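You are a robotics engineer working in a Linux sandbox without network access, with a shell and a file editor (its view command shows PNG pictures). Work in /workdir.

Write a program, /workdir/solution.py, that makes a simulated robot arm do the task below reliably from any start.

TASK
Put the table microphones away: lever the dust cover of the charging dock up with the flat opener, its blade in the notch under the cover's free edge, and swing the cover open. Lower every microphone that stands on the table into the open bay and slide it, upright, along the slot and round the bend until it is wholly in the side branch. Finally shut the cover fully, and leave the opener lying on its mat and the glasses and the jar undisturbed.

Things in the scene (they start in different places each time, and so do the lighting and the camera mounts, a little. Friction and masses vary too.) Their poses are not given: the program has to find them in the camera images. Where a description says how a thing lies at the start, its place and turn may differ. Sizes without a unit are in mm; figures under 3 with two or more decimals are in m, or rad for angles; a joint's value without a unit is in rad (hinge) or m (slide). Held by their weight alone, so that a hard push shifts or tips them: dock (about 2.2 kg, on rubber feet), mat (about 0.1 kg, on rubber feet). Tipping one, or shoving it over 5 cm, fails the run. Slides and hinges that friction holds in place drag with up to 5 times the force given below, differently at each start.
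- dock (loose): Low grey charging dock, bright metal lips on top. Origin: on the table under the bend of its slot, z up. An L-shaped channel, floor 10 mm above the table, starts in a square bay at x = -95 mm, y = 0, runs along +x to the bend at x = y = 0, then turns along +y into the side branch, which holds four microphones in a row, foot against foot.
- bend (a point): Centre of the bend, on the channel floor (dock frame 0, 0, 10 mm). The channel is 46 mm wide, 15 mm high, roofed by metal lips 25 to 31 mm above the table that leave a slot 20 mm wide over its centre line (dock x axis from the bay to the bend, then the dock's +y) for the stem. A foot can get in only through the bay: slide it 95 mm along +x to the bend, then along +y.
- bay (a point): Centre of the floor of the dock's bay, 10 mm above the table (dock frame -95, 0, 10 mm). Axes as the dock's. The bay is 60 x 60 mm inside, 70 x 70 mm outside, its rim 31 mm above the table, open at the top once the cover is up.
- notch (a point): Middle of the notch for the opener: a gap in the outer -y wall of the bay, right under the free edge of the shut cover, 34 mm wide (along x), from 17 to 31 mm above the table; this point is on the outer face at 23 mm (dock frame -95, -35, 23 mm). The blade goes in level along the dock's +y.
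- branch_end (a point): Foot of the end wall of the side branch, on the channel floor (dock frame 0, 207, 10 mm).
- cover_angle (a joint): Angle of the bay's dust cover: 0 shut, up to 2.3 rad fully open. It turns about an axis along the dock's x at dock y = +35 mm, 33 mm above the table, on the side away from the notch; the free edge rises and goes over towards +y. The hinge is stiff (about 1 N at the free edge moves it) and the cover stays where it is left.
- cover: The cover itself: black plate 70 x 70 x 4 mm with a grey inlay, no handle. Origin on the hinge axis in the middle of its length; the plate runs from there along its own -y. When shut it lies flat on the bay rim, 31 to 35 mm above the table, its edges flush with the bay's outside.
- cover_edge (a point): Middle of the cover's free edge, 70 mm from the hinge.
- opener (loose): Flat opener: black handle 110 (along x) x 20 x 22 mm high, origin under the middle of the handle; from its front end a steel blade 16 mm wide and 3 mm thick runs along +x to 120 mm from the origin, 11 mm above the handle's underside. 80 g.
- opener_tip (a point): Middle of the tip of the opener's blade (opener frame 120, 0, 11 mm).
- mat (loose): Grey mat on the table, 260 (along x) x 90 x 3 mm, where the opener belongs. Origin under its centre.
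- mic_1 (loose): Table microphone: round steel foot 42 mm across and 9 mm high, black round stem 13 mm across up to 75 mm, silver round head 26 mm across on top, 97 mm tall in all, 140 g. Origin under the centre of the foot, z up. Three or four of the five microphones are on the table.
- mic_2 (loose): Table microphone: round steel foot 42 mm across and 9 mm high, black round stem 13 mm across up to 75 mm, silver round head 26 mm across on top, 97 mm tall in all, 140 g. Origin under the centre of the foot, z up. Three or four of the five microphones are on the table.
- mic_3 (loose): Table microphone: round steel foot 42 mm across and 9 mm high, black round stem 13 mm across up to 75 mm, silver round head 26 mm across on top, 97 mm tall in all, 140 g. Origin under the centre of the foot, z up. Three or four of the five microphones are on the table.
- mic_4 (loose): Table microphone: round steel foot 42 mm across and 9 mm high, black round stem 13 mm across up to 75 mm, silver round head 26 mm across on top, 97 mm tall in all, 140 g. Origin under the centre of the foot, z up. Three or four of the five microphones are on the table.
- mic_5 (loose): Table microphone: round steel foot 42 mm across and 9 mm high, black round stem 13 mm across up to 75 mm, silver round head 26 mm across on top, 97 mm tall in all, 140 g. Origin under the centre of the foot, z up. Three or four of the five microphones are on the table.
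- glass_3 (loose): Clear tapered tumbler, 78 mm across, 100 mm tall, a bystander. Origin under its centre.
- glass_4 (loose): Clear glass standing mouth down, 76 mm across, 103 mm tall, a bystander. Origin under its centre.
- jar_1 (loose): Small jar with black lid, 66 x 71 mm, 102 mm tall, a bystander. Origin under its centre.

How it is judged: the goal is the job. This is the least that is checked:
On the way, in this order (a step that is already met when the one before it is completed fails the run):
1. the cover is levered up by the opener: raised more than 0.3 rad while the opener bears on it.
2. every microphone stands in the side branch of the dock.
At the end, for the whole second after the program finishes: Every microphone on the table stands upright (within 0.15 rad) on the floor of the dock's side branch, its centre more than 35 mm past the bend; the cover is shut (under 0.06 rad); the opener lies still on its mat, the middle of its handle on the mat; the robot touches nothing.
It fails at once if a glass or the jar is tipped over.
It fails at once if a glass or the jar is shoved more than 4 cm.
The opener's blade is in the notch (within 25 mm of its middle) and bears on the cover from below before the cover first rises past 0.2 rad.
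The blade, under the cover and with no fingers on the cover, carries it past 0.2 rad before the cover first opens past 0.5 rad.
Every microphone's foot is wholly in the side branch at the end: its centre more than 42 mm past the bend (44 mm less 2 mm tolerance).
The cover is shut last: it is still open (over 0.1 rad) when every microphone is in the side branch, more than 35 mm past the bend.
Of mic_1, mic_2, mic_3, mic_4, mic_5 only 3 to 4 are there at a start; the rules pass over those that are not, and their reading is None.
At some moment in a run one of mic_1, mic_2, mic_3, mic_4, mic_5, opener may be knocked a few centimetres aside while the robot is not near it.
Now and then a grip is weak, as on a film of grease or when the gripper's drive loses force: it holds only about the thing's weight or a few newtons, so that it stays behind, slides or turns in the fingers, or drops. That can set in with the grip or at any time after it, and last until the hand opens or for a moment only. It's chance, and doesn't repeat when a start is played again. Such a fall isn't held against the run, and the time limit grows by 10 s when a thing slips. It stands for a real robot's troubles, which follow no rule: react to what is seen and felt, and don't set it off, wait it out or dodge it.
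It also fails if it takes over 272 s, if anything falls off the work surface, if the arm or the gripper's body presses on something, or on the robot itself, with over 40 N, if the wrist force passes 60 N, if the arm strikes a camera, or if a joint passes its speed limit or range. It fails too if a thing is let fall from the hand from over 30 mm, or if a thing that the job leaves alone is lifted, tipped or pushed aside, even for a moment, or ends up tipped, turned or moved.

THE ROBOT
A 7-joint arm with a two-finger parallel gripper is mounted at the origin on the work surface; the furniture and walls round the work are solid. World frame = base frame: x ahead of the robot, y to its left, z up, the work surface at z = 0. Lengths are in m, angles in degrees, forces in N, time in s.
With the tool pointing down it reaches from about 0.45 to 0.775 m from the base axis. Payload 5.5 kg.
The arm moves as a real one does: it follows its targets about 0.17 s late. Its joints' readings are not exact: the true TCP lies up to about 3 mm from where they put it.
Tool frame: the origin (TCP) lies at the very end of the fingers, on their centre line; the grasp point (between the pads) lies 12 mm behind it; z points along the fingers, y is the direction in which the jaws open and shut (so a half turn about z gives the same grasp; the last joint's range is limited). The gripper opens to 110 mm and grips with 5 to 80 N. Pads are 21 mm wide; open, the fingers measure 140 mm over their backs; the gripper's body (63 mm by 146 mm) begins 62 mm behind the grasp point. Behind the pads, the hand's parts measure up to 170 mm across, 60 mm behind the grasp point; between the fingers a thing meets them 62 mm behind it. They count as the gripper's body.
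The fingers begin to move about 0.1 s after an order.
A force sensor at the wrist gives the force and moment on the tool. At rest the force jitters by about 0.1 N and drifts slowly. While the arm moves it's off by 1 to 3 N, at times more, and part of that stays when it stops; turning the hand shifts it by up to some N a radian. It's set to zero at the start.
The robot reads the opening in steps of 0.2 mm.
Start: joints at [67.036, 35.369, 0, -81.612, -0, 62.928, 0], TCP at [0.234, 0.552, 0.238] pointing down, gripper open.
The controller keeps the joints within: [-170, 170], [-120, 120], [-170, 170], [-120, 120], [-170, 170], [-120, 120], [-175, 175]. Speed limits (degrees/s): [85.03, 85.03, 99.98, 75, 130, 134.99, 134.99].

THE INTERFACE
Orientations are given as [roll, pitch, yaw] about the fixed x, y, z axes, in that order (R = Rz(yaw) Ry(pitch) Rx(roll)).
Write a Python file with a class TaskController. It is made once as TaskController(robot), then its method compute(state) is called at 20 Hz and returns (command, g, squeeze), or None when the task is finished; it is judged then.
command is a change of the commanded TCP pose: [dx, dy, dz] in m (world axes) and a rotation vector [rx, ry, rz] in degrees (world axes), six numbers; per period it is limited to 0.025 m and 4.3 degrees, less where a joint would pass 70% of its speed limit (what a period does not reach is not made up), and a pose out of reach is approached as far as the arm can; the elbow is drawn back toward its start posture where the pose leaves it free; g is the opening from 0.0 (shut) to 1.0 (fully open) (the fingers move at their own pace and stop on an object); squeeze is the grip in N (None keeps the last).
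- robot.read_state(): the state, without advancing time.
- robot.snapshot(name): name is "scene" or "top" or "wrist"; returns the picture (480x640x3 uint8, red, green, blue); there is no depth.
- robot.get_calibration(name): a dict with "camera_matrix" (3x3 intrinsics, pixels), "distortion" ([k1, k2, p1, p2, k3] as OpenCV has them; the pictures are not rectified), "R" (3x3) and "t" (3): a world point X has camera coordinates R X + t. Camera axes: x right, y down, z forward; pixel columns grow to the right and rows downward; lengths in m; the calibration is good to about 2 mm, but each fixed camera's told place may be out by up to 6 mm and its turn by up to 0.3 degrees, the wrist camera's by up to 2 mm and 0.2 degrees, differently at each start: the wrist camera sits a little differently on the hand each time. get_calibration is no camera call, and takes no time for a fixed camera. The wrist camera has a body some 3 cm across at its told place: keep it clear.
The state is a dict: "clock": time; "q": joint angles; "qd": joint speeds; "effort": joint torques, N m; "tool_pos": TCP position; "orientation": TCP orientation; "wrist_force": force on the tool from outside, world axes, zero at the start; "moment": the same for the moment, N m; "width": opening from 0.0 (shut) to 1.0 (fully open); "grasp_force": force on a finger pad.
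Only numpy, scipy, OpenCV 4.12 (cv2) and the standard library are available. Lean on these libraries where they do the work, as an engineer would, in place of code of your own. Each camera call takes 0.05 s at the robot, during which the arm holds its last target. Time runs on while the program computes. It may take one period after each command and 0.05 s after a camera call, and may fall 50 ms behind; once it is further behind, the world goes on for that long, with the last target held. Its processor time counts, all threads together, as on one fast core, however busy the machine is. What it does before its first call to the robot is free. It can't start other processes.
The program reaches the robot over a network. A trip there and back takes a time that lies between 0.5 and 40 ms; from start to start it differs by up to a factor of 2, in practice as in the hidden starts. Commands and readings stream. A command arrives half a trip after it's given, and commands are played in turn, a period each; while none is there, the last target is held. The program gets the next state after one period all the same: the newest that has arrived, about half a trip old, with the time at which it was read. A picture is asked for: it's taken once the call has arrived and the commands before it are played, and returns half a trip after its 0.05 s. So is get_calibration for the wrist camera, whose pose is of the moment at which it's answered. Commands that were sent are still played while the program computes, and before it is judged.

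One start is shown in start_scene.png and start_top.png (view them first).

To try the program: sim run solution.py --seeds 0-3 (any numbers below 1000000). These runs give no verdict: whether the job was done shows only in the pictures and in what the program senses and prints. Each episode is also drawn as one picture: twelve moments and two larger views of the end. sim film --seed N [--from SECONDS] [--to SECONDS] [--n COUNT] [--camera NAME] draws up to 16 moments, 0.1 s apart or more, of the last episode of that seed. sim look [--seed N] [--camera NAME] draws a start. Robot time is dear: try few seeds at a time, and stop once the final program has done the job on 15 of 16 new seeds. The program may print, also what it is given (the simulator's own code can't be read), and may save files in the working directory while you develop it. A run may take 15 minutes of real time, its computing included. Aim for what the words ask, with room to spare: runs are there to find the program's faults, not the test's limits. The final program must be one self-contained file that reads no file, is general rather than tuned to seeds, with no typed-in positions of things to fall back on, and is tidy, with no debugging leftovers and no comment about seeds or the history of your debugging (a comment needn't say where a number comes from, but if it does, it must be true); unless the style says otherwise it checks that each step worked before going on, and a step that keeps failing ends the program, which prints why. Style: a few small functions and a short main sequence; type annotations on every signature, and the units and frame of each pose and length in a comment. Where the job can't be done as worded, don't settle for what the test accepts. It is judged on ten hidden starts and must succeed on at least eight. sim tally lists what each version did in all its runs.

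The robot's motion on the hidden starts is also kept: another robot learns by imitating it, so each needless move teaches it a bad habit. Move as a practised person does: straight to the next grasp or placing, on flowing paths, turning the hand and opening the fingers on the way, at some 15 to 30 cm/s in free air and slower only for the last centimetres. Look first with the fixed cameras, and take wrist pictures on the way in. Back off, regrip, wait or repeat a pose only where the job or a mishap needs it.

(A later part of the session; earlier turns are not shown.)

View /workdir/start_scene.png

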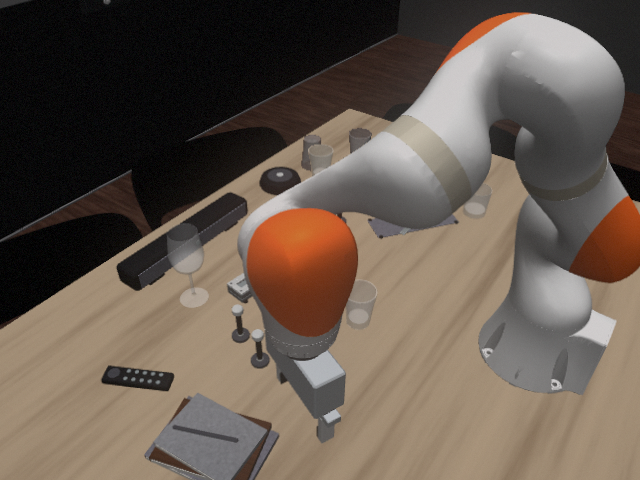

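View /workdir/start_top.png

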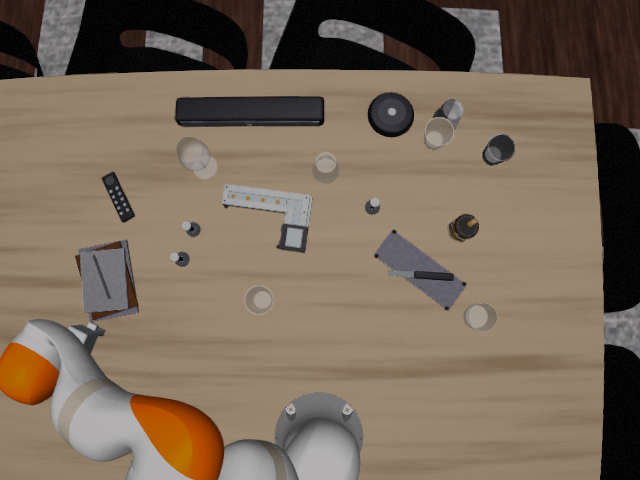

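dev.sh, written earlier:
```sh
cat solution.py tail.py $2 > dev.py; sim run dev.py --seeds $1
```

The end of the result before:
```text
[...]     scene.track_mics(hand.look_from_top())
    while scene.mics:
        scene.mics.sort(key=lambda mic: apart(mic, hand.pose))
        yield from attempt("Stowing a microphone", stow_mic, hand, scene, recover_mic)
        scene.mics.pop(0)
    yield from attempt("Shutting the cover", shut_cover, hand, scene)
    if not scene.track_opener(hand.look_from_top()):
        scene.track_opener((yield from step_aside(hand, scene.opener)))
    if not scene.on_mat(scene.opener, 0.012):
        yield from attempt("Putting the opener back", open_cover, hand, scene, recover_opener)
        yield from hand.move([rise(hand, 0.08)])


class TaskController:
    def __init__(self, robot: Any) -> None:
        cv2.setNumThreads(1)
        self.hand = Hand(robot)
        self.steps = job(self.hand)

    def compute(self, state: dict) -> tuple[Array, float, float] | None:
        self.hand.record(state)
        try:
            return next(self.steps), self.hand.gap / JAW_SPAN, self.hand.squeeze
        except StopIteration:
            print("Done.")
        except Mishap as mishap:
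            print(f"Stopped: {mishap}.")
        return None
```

```bash
cd /workdir && cat -n solution.py | sed -n 1,400p
```

```bash
cd /workdir && cat -n solution.py | sed -n '401,$p'
```

```bash
cd /workdir && cat edlib.py dev.sh tail.py inj2.py inj1.py; sim tally
```

```text
     1	"""Put the table microphones away in their charging dock.
     2	
     3	Lengths are in m and angles in rad, unless a comment says mm.
     4	A thing's Pose is [x, y, z, yaw] in the world frame. The hand frame has its origin at the TCP, x towards the
     5	wrist camera, y along the jaws' travel and z up the fingers; its pose is [x, y, z, yaw, pitch] in the world frame.
     6	"""
     7	from __future__ import annotations
     8	
     9	from collections import deque
    10	from copy import copy
    11	from typing import Any, Callable, Generator, NamedTuple, Sequence
    12	
    13	import cv2
    14	import numpy as np
    15	from scipy.spatial.transform import Rotation
    16	
    17	Array = np.ndarray
    18	Pose = np.ndarray
    19	Steps = Generator[Array, None, Any]  # yields one TCP command per period
    20	
    21	PERIOD = 0.05  # s
    22	PICTURE_AGE = 0.058  # s from the middle of a picture's exposure to the reading that comes back with it
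    23	FAST, NEAR, SLIDE, TOUCH = 0.28, 0.12, 0.10, 0.005  # m/s: free air, last centimetres, in the dock, feeling
    24	ACCEL = 0.8  # m/s^2
    25	TURN_ARM = 0.22  # m of path that one rad of turning counts as
    26	ELBOW_RATE = np.radians(44)  # rad/s, under the controller's cap
    27	MIC_SQUEEZE, OPENER_SQUEEZE = 30.0, 70.0  # N
    28	JAW_SPAN, JAW_GAP = 0.110, 0.050  # the fingers fully open, and open for a grasp
    29	TRIES = 7
    30	TALLEST = 0.107  # world z of the tallest things that the hand passes over
    31	WORK_CENTRE, WORK_SPAN = np.array([0.53, 0.0, 0.0, 0.0]), (0.27, 0.56)  # world pose and half sizes of the area within reach
    32	
    33	BAY_X, FLOOR_Z, RIM_Z = -0.095, 0.010, 0.031  # dock frame
    34	HINGE_Y, HINGE_Z = 0.035, 0.033  # dock frame
    35	# Dock frame: where the last microphone is let go, and where each other one is, pushing the row on, foot against
    36	# foot. The hand thus stays away from the tall things beyond the end of the branch.
    37	LAST_Y, OTHERS_Y = 0.056, 0.099
    38	FOOT_LIFT = 0.003  # of a sliding foot above the channel floor
    39	OPEN_ANGLE, OPEN_ENOUGH = 1.95, 1.6  # how far the cover is swung, and the least that leaves the bay free
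    40	MAT_Z = 0.003  # mat frame: its top
    41	OPENER_GRIP = np.array([0.035, 0.0, 0.007])  # opener frame: the TCP, near the centre of mass
    42	OPENER_TIP = np.array([0.120, 0.0, 0.011])  # opener frame
    43	MIC_GRIP_Z, HEAD_Z = 0.074, 0.085  # microphone frame: the TCP, with the pads round the head, and the head's centre
    44	
    45	
    46	class Mishap(Exception):
    47	    """A step did not work."""
    48	
    49	
    50	class Blocked(Mishap):
    51	    """A move met more force than it should."""
    52	
    53	
    54	# ---------------------------------------------------------------- geometry
    55	
    56	def turn(yaw: float) -> Array:
    57	    """Rotation matrix about z."""
    58	    return Rotation.from_rotvec([0.0, 0.0, yaw]).as_matrix()
    59	
    60	
    61	def to_world(pose: Pose, points: Sequence) -> Array:
    62	    """Points in the frame of a pose -> world frame."""
    63	    return np.asarray(points, float) @ turn(pose[3]).T + pose[:3]
    64	
    65	
    66	def to_local(pose: Pose, points: Sequence) -> Array:
    67	    """World points -> the frame of a pose."""
    68	    return (np.asarray(points, float) - pose[:3]) @ turn(pose[3])
    69	
    70	
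    71	def wrap(angle: float) -> float:
    72	    """The same angle within -pi..pi."""
    73	    return (angle + np.pi) % (2 * np.pi) - np.pi
    74	
    75	
    76	def apart(a: Array, b: Array) -> float:
    77	    """Horizontal distance."""
    78	    return float(np.linalg.norm(a[:2] - b[:2]))
    79	
    80	
    81	# ---------------------------------------------------------------- how the things look
    82	
    83	class Patch(NamedTuple):
    84	    """Level shapes at height z (thing's frame) that are greyer and darker, by these weights, than their surround."""
    85	    z: float
    86	    inside: list[Array]
    87	    surround: list[Array]
    88	    grey: float
    89	    dark: float
    90	
    91	
    92	def box(x0: float, x1: float, y0: float, y1: float) -> Array:
    93	    """Rectangle given in mm -> corners in m."""
    94	    return np.array([[x0, y0], [x1, y0], [x1, y1], [x0, y1]]) / 1000
    95	
    96	
    97	def disc(radius: float, count: int = 24) -> Array:
    98	    """Circle about the origin given in mm -> points in m."""
    99	    angles = np.linspace(0, 2 * np.pi, count, endpoint=False)
   100	    return radius / 1000 * np.c_[np.cos(angles), np.sin(angles)]
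   101	
   102	
   103	def wall(x0: float, y0: float, x1: float, y1: float, top: float, bottom: float = np.nan, gap: float = 3.0) -> Array:
   104	    """Outline of an upright face, in mm, the solid on its left -> rows [x, y, top z, bottom z, normal x, y] in m."""
   105	    along = np.array([x1 - x0, y1 - y0], float)
   106	    length = np.linalg.norm(along)
   107	    count = int(length / gap)
   108	    xy = [x0, y0] + (np.arange(count)[:, None] + 0.5) / count * along
   109	    return np.c_[xy / 1000, np.tile([top / 1000, bottom / 1000, along[1] / length, -along[0] / length], (count, 1))]
   110	
   111	
   112	def rim(radius: float, top: float, bottom: float) -> Array:
   113	    """Outline of an upright cylinder, in mm -> rows as for wall."""
   114	    return np.c_[disc(radius, 60), np.tile([top / 1000, bottom / 1000], (60, 1)), disc(1000, 60)]
   115	
   116	
   117	# Patches, for the coarse search; each thing's own frame, shapes in mm.
   118	DOCK = [Patch(RIM_Z, [box(-130, -60, -35, 35), box(-60, 28, -28, 28), box(-28, 28, 28, 212)],
   119	              [box(-145, 43, -50, 50), box(-43, 43, 50, 227)], 1.0, 0.0)]
   120	MAT = [Patch(MAT_Z, [box(-130, 130, -45, 45)], [box(-145, 145, -60, 60)], 1.0, 0.0)]
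   121	OPENER = [Patch(0.016, [box(-55, 55, -10, 10)], [box(-65, 65, -18, 18)], 0.0, 1.5),
   122	          Patch(0.016, [box(57, 123, -8, 8)], [box(57, 130, -14, 14)], 0.2, -0.3)]
   123	MIC = [Patch(0.007, [disc(21)], [disc(31)], 0.5, 0.7), Patch(0.090, [disc(12)], [disc(20)], 0.3, -0.5)]
   124	STEM = [Patch(0.016, [disc(6)], [disc(13)], 0.0, 0.6), Patch(0.034, [disc(6)], [disc(13)], 0.0, 0.6),
   125	        Patch(0.087, [disc(12)], [disc(19)], 0.2, -0.6)]  # a microphone from close by, its foot hidden or not
   126	FALLEN = [Patch(0.017, [box(15, 70, -6, 6)], [box(15, 70, -14, 14)], 0.0, 0.7),  # origin under the head, x to the foot
   127	          Patch(0.017, [box(75, 85, -19, 19)], [box(68, 96, -27, 27)], 0.2, 0.4),
   128	          Patch(0.017, [disc(11)], [disc(19)], 0.4, -0.4)]
   129	
   130	# Outlines, for the fine fit; each thing's own frame, in mm.
   131	LIPS = np.vstack([wall(-58, -28, 28, -28, 31), wall(28, -28, 28, 210, 31), wall(-28, 210, -28, 30, 31),
   132	                  wall(-10, 10, -10, 200, 31), wall(10, 200, 10, -10, 31), wall(-58, 10, -10, 10, 31),
   133	                  wall(10, -10, -58, -10, 31), wall(-30, 28, -58, 28, 31)])
   134	SHUT_COVER = np.vstack([wall(-128, -35, -62, -35, 34.7), wall(-130, 33, -130, -33, 34.7), wall(-60, -33, -60, 33, 34.7),
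   135	                        wall(-120, -23, -70, -23, 35.3, 35.3), wall(-70, -23, -70, 19, 35.3, 35.3),
   136	                        wall(-70, 19, -120, 19, 35.3, 35.3), wall(-120, 19, -120, -23, 35.3, 35.3)])
   137	OPEN_BAY = np.vstack([wall(-130, 30, -130, -35, 31, gap=2), wall(-125, -28, -125, 28, 31, 31, 2), wall(-130, -35, -112, -35, 31)])
   138	BLADE = np.vstack([wall(58, -7.8, 120, -7.8, 12.5, 9.5), wall(120, 7.8, 58, 7.8, 12.5, 9.5),
   139	                   wall(125, -7, 125, 7, 11, 11, 1), wall(55, -7, 55, 7, 20, 12.5, 1)])
   140	HANDLE = np.vstack([wall(-50, -10, 50, -10, 20, 2), wall(50, 10, -50, 10, 20, 2), wall(-55, 7, -55, -7, 20, 2, 1)])
   141	FOOT = rim(20.45, 8.5, 0)
   142	HEAD = rim(12.5, 91, 80)
   143	
   144	
   145	# ---------------------------------------------------------------- vision
   146	
   147	class View:
   148	    """One picture with its camera (world -> camera: R X + t)."""
   149	
   150	    def __init__(self, picture: Array, camera: dict) -> None:
   151	        self.picture = cv2.GaussianBlur(picture, (3, 3), 0.7)
   152	        self.lens = camera["camera_matrix"], camera["distortion"]
   153	        self.R, self.t = camera["R"], camera["t"]
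   154	        self.clear = np.full(picture.shape[:2], 255, np.uint8)
   155	        pixels = picture[::8, ::8].reshape(-1, 3).astype(np.float32)
   156	        warm = pixels[(pixels[:, 0] > 1.1 * pixels[:, 2]) & (pixels[:, 0] > 70)]
   157	        self.wood = np.median(warm if len(warm) > 50 else pixels, axis=0) + 15
   158	
   159	    @property
   160	    def eye(self) -> Array:
   161	        """The camera's place."""
   162	        return -self.R.T @ self.t
   163	
   164	    def project(self, points: Array) -> tuple[Array, Array]:
   165	        """World points -> their pixels, and each pixel's derivative (2 x 3) by its point."""
   166	        pixels, jacobian = cv2.projectPoints(points, cv2.Rodrigues(self.R)[0], self.t, *self.lens)
   167	        return pixels[:, 0].astype(np.float32), jacobian[:, 3:6].reshape(-1, 2, 3) @ self.R
   168	
   169	    def hide(self, points: Array) -> None:
   170	        """Ignore whatever lies behind the convex hull of these world points."""
   171	        cv2.fillConvexPoly(self.clear, cv2.convexHull(self.project(points)[0].round().astype(np.int32)), 0)
   172	
   173	    def shows(self, pixels: Array) -> Array:
   174	        """Which of these pixels are in the picture and not hidden."""
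   175	        return cv2.remap(self.clear, pixels[None], None, cv2.INTER_NEAREST)[0] > 0
   176	
   177	    def plan(self, corner: Array, size: tuple[int, int], step: float, z: float) -> Array:
   178	        """Greyness and darkness, against the wood, of the world plane at height z, on a grid from corner (x, y)."""
   179	        plane = self.R @ np.array([[step, 0, corner[0]], [0, step, corner[1]], [0, 0, z]])
   180	        plane[:, 2] += self.t
   181	        maps = cv2.initUndistortRectifyMap(*self.lens, np.linalg.inv(plane), np.eye(3), size, cv2.CV_16SC2)
   182	        red, green, blue = cv2.split((cv2.remap(self.picture, *maps, cv2.INTER_LINEAR) + np.float32(15)) / self.wood)
   183	        seen = cv2.remap(self.clear, *maps, cv2.INTER_LINEAR) == 255
   184	        tint = max(float(np.log(self.wood[0] / self.wood[2])), 0.1)
   185	        grey = np.clip(np.log(blue / red) / (0.6 * tint) - 0.25, 0, 1)
   186	        dark = np.clip(1.6 * (1 - (red + green + blue) / 3), -0.3, 1)
   187	        return cv2.merge([grey * seen, dark * seen])
   188	
   189	
   190	def template(patches: list[Patch], yaw: float, step: float, half: int) -> Array:
   191	    """Filter that gives the contrast of the patches, turned by yaw, on a plan with cells of size step."""
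   192	    weights = np.zeros((2 * half + 1, 2 * half + 1, 2), np.float32)
   193	    to_cells = turn(yaw)[:2, :2].T / step
   194	    for patch in patches:
   195	        inside, whole = np.zeros((2, *weights.shape[:2]), np.uint8)
   196	        for mask, shapes in ((inside, patch.inside), (whole, patch.surround)):
   197	            for shape in shapes:
   198	                cv2.fillConvexPoly(mask, ((shape @ to_cells + half) * 16).round().astype(np.int32), 1, shift=4)
   199	        surround = whole > inside
   200	        weights += (inside / inside.sum() - surround / surround.sum())[..., None] * [patch.grey, patch.dark]
   201	    return weights
   202	
   203	
   204	def search(view: View, model: list[Patch], centre: Array, span: float | tuple[float, float], yaws: Sequence[float],
   205	           step: float, z: float = 0.0) -> list[tuple[float, Pose]]:
   206	    """Scores and poses of the best matches within span of centre (world x, y), for a thing standing at height z."""
   207	    half = int(max(np.linalg.norm(shape, axis=1).max() for patch in model for shape in patch.surround) / step) + 1
   208	    cells = (np.ones(2) * span / step).astype(int)
   209	    corner = centre[:2] - (cells + half) * step
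   210	    scores = 0.0
   211	    for level in {patch.z for patch in model}:
   212	        plan = view.plan(corner, tuple(2 * (cells + half) + 1), step, z + level)
   213	        layer = [patch for patch in model if patch.z == level]
   214	        scores += np.array([cv2.matchTemplate(plan, template(layer, yaw, step, half), cv2.TM_CCORR) for yaw in yaws])
   215	    best = scores.max(axis=0)
   216	    rows, columns = np.nonzero(best == cv2.dilate(best, np.ones((2 * int(0.03 / step) + 1,) * 2, np.uint8)))
   217	    order = np.argsort(-best[rows, columns])[:8]
   218	    return [(float(best[i, j]), np.r_[corner + (np.array([j, i]) + half) * step, z, yaws[scores[:, i, j].argmax()]])
   219	            for i, j in zip(rows[order], columns[order])]
   220	
   221	
   222	def locate(view: View, model: list[Patch], guess: Array, span: float | tuple[float, float], step: float,
   223	           z: float = 0.0, spin: int = 180) -> tuple[float, Pose]:
   224	    """Score and pose of a thing within span and spin (degrees) of guess: a search on cells of size step, then a finer one."""
   225	    _, rough = search(view, model, guess, span, guess[3] + np.radians(np.arange(-spin, spin, 10)), step, z)[0]
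   226	    return search(view, model, rough, 0.018, rough[3] + np.radians(np.arange(-6, 7, 2)), 0.003, z)[0]
   227	
   228	
   229	def edge_offsets(view: View, pixels: Array, normals: Array, reach: int) -> Array:
   230	    """Distance in pixels, along each normal, to the likeliest edge within reach; nan where there is none."""
   231	    steps = np.arange(-reach - 2, reach + 3)
   232	    grid = (pixels[:, None] + steps[None, :, None] * normals[:, None]).astype(np.float32)
   233	    profile = cv2.remap(view.picture, grid, None, cv2.INTER_LINEAR, borderMode=cv2.BORDER_REPLICATE).astype(np.float32)
   234	    slope = np.linalg.norm(profile[:, 2:] - profile[:, :-2], axis=2)
   235	    peak = (slope[:, 1:-1] >= slope[:, 2:]) & (slope[:, 1:-1] >= slope[:, :-2]) & (slope[:, 1:-1] > 7)
   236	    merit = peak * np.sqrt(slope[:, 1:-1]) * np.exp(-0.5 * (steps[2:-2] / (0.7 * reach)) ** 2)
   237	    i, k = np.arange(len(pixels)), merit.argmax(axis=1)
   238	    before, top, after = slope[i, k], slope[i, k + 1], slope[i, k + 2]
   239	    between = 0.5 * (after - before) / np.maximum(2 * top - before - after, 1e-3)
   240	    return np.where(peak[i, k], steps[k + 2] + between, np.nan)
   241	
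   242	
   243	def fit_from(view: View, outline: Array, guess: Pose, doubt: Sequence[float]) -> tuple[float, Pose]:
   244	    """Draw an outline to the picture's edges -> (share of it that then lies on an edge, pose). doubt: in the guess."""
   245	    facing = ((to_local(guess, view.eye)[:2] - outline[:, :2]) * outline[:, 4:]).sum(axis=1) > 0
   246	    points = np.c_[outline[:, :2], np.where(facing, outline[:, 3], outline[:, 2])]
   247	    tangents = np.c_[-outline[:, 5], outline[:, 4], np.zeros(len(outline))] @ turn(guess[3]).T
   248	    points, tangents = (rows[np.isfinite(points[:, 2])] for rows in (points, tangents))
   249	    pose, prior = guess.copy(), np.asarray(doubt) ** -2.0
   250	    for reach in (9, 5, 3, 2):
   251	        world = to_world(pose, points)
   252	        pixels, slopes = view.project(world)
   253	        normals = np.einsum("nij,nj->ni", slopes, tangents) @ [[0, 1], [-1, 0]]
   254	        normals /= np.linalg.norm(normals, axis=1, keepdims=True)
   255	        seen, offsets = view.shows(pixels), edge_offsets(view, pixels, normals, reach)
   256	        found = seen & np.isfinite(offsets)
   257	        by_shift = np.einsum("ni,nij->nj", normals, slopes)
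   258	        by_turn = (by_shift * np.cross([0, 0, 1], world - pose[:3])).sum(axis=1)
   259	        jacobian, offsets, change = np.c_[by_shift, by_turn][found], offsets[found], np.zeros(4)
   260	        for scale in reach / np.array([1, 2, 4, 4]):
   261	            weighted = jacobian.T / (1 + ((offsets - jacobian @ change) / scale) ** 2) ** 2
   262	            change = np.linalg.solve(weighted @ jacobian + np.diag(prior), weighted @ offsets + prior * (guess - pose))
   263	        pose += change
   264	    return (np.abs(offsets - jacobian @ change) < 1).sum() / max(seen.sum(), 30), pose
   265	
   266	
   267	def fit(view: View, outline: Array, guess: Pose, doubt: Sequence[float], spread: Sequence[float] = (0, 0, 0)) -> tuple[float, Pose]:
   268	    """The best of the fits from guess and from starts spread to either side of it along its own x, y and z."""
   269	    shifts = [np.zeros(3)] + [side * shift for shift in np.diag(spread) if shift.any() for side in (-1, 1)]
   270	    fits = [fit_from(view, outline, np.r_[to_world(guess, shift), guess[3]], doubt) for shift in shifts]
   271	    return max(fits, key=lambda result: result[0])
   272	
   273	
   274	def cover_angle(view: View, dock: Pose) -> float:
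   275	    """The angle at which the cover's black border stands out best from what lies round it."""
   276	    angles = np.arange(0.0, 2.31, 0.05)[:, None]
   277	    side, end = np.linspace(0.008, 0.064, 12), np.linspace(-0.03, 0.03, 12)
   278	
   279	    def brightness(margin: float) -> Array:
   280	        x = np.r_[np.full(12, -0.035 - margin), np.full(12, 0.035 + margin), end]
   281	        radius = np.r_[side, side, np.full(12, 0.070 + margin)]
   282	        points = np.broadcast_arrays(BAY_X + x, HINGE_Y - radius * np.cos(angles), HINGE_Z + radius * np.sin(angles))
   283	        pixels, _ = view.project(to_world(dock, np.dstack(points).reshape(-1, 3)))
   284	        level = np.log(cv2.remap(view.picture, pixels[None], None, cv2.INTER_LINEAR)[0].mean(axis=1) + 15)
   285	        return np.where(view.shows(pixels), level, np.nan).reshape(len(angles), -1)
   286	
   287	    contrast = np.nansum(brightness(0.003) - brightness(-0.003), axis=1)
   288	    return float(angles[contrast >= contrast.max() - 0.1 * abs(contrast.max())].mean())
   289	
   290	
   291	# ---------------------------------------------------------------- motion
   292	
   293	class Stop(NamedTuple):
   294	    """A point on the hand's way: TCP (world), yaw, speed on the leg to it, how early its corner is rounded, pitch."""
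   295	    at: Array
   296	    yaw: float
   297	    speed: float = FAST
   298	    rounding: float = 0.0
   299	    pitch: float = 0.0
   300	
   301	
   302	def above(point: Array, z: float) -> Array:
   303	    """The point over this one at world height z."""
   304	    return np.array([point[0], point[1], z])
   305	
   306	
   307	def rounded_path(start: Array, stops: Sequence[Stop]) -> tuple[Array, Array, Array]:
   308	    """Closely spaced hand poses through the stops, their distance along the way, and the speed allowed at each."""
   309	    scale = np.array([1, 1, 1, TURN_ARM, TURN_ARM])
   310	    knots = np.array([start] + [np.r_[stop.at, stop.yaw, stop.pitch] for stop in stops]) * scale
   311	    legs = np.diff(knots, axis=0)
   312	    lengths = np.maximum(np.linalg.norm(legs, axis=1), 1e-9)
   313	    points, speeds = [knots[:1]], [[stops[0].speed]]
   314	    for i, stop in enumerate(stops):
   315	        j = min(i + 1, len(stops) - 1)
   316	        cut = min(stop.rounding, np.linalg.norm(knots[i + 1] - points[-1][-1]), 0.6 * lengths[j]) if j > i else 0.0
   317	        enter, leave = knots[i + 1] - cut * legs[i] / lengths[i], knots[i + 1] + cut * legs[j] / lengths[j]
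   318	        u = np.linspace(0, 1, 40)[1:, None]
   319	        points += [points[-1][-1] * (1 - u) + enter * u, (1 - u) ** 2 * enter + 2 * u * (1 - u) * knots[i + 1] + u ** 2 * leave]
   320	        speeds += [np.full(len(u), stop.speed), np.linspace(stop.speed, stops[j].speed, len(u))]
   321	    points, speeds = np.vstack(points), np.concatenate(speeds)
   322	    distance = np.r_[0, np.cumsum(np.linalg.norm(np.diff(points, axis=0), axis=1))]
   323	    even = np.linspace(0, max(distance[-1], 1e-6), int(distance[-1] / 0.001) + 4)
   324	    poses = np.column_stack([np.interp(even, distance, column) for column in (points / scale).T])
   325	    return poses, even, np.interp(even, distance, speeds)
   326	
   327	
   328	def elbow_angle(poses: Array) -> Array:
   329	    """Bend of the elbow at these hand poses: shoulder 0.36 up, links 0.42 and 0.40, wrist 0.2835 behind the TCP."""
   330	    wrists = poses[:, :3] + Rotation.from_euler("ZY", poses[:, 3:]).apply([0, 0, 0.2835]) - [0, 0, 0.36]
   331	    return np.arccos(np.clip(((wrists ** 2).sum(axis=1) - 0.42 ** 2 - 0.40 ** 2) / (2 * 0.42 * 0.40), -1, 1))
   332	
   333	
   334	def trajectory(start: Array, stops: Sequence[Stop], first_speed: float, last_speed: float) -> Array:
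   335	    """Hand poses, one per period, along the rounded path, within the limits of speed and acceleration."""
   336	    poses, distance, speed = rounded_path(start, stops)
   337	    bend = np.linalg.norm(np.gradient(np.gradient(poses[:, :3], distance, axis=0), distance, axis=0), axis=1)
   338	    elbow = np.abs(np.gradient(elbow_angle(poses), distance))
   339	    square = np.minimum.reduce([speed ** 2, 1.5 * ACCEL / (bend + 1e-6), (ELBOW_RATE / (elbow + 1e-6)) ** 2])
   340	    square[[0, -1]] = np.minimum(square[[0, -1]], [first_speed ** 2, last_speed ** 2])
   341	    gain = 2 * ACCEL * distance
   342	    square = np.minimum.accumulate(square - gain) + gain
   343	    speed = np.sqrt(np.maximum(np.minimum.accumulate((square + gain)[::-1])[::-1] - gain, 1e-8))
   344	    times = np.r_[0, np.cumsum(2 * np.diff(distance) / (speed[1:] + speed[:-1]))]
   345	    ticks = np.linspace(0, times[-1], int(np.ceil(times[-1] / PERIOD)) + 1)[1:]
   346	    return np.column_stack([np.interp(ticks, times, column) for column in poses.T])
   347	
   348	
   349	def hand_rotation(state: dict) -> Rotation:
   350	    """Hand frame -> world, as read."""
   351	    return Rotation.from_euler("xyz", state["orientation"], degrees=True) * Rotation.from_rotvec([0, np.pi, 0])
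   352	
   353	
   354	class Hand:
   355	    """The commanded hand, its readings and its cameras."""
   356	
   357	    def __init__(self, robot: Any) -> None:
   358	        self.robot = robot
   359	        self.states: deque[dict] = deque([robot.read_state()], maxlen=3)
   360	        self.forces: deque[Array] = deque([self.state["wrist_force"]], maxlen=20)
   361	        self.take_target_from_reading()
   362	        self.speed = 0.0  # m/s at the end of the last move
   363	        self.gap, self.squeeze = JAW_SPAN, 40.0  # m, N
   364	        self.held = 0.0  # thickness of the thing in the fingers
   365	        self.parted = self.pose[:4]  # the hand's pose when it last parted with a thing, or missed it
   366	        self.lens = robot.get_calibration("wrist")
   367	        self.mount_R = self.lens["R"] @ self.rotation.as_matrix()  # hand frame -> camera
   368	        self.mount_t = self.lens["R"] @ self.pose[:3] + self.lens["t"]
   369	
   370	    @property
   371	    def state(self) -> dict:
   372	        return self.states[-1]
   373	
   374	    @property
   375	    def width(self) -> float:
   376	        return self.state["width"] * JAW_SPAN
   377	
   378	    def take_target_from_reading(self) -> None:
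   379	        self.rotation = hand_rotation(self.state)
   380	        self.pose = np.r_[self.state["tool_pos"], self.rotation.as_euler("ZYX")[:2]]
   381	
   382	    def record(self, state: dict) -> None:
   383	        if state["clock"] > self.state["clock"] + 0.01:
   384	            self.states.append(state)
   385	            self.forces.append(state["wrist_force"])
   386	
   387	    def step_to(self, pose: Array) -> Array:
   388	        """The command that makes this hand pose the target."""
   389	        rotation = Rotation.from_euler("ZY", pose[3:])
   390	        command = np.r_[pose[:3] - self.pose[:3], (rotation * self.rotation.inv()).as_rotvec(degrees=True)]
   391	        self.pose, self.rotation = pose, rotation
   392	        return command
   393	
   394	    def move(self, stops: Sequence[Stop], last_speed: float = 0.0, limit: float = 15.0) -> Steps:
   395	        """Flow through the stops; halt if the held thing is lost or the force changes by more than limit (N)."""
   396	        zero = np.median(self.forces, axis=0)
   397	        grace = 0 if self.speed else 5  # periods for the arm to get away from what it touches
   398	        for tick, pose in enumerate(trajectory(self.pose, stops, self.speed, last_speed)):
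   399	            if self.held and self.width < self.held - 0.008:
   400	                self.held, self.parted = 0.0, np.r_[self.state["tool_pos"], self.pose[3]]
```

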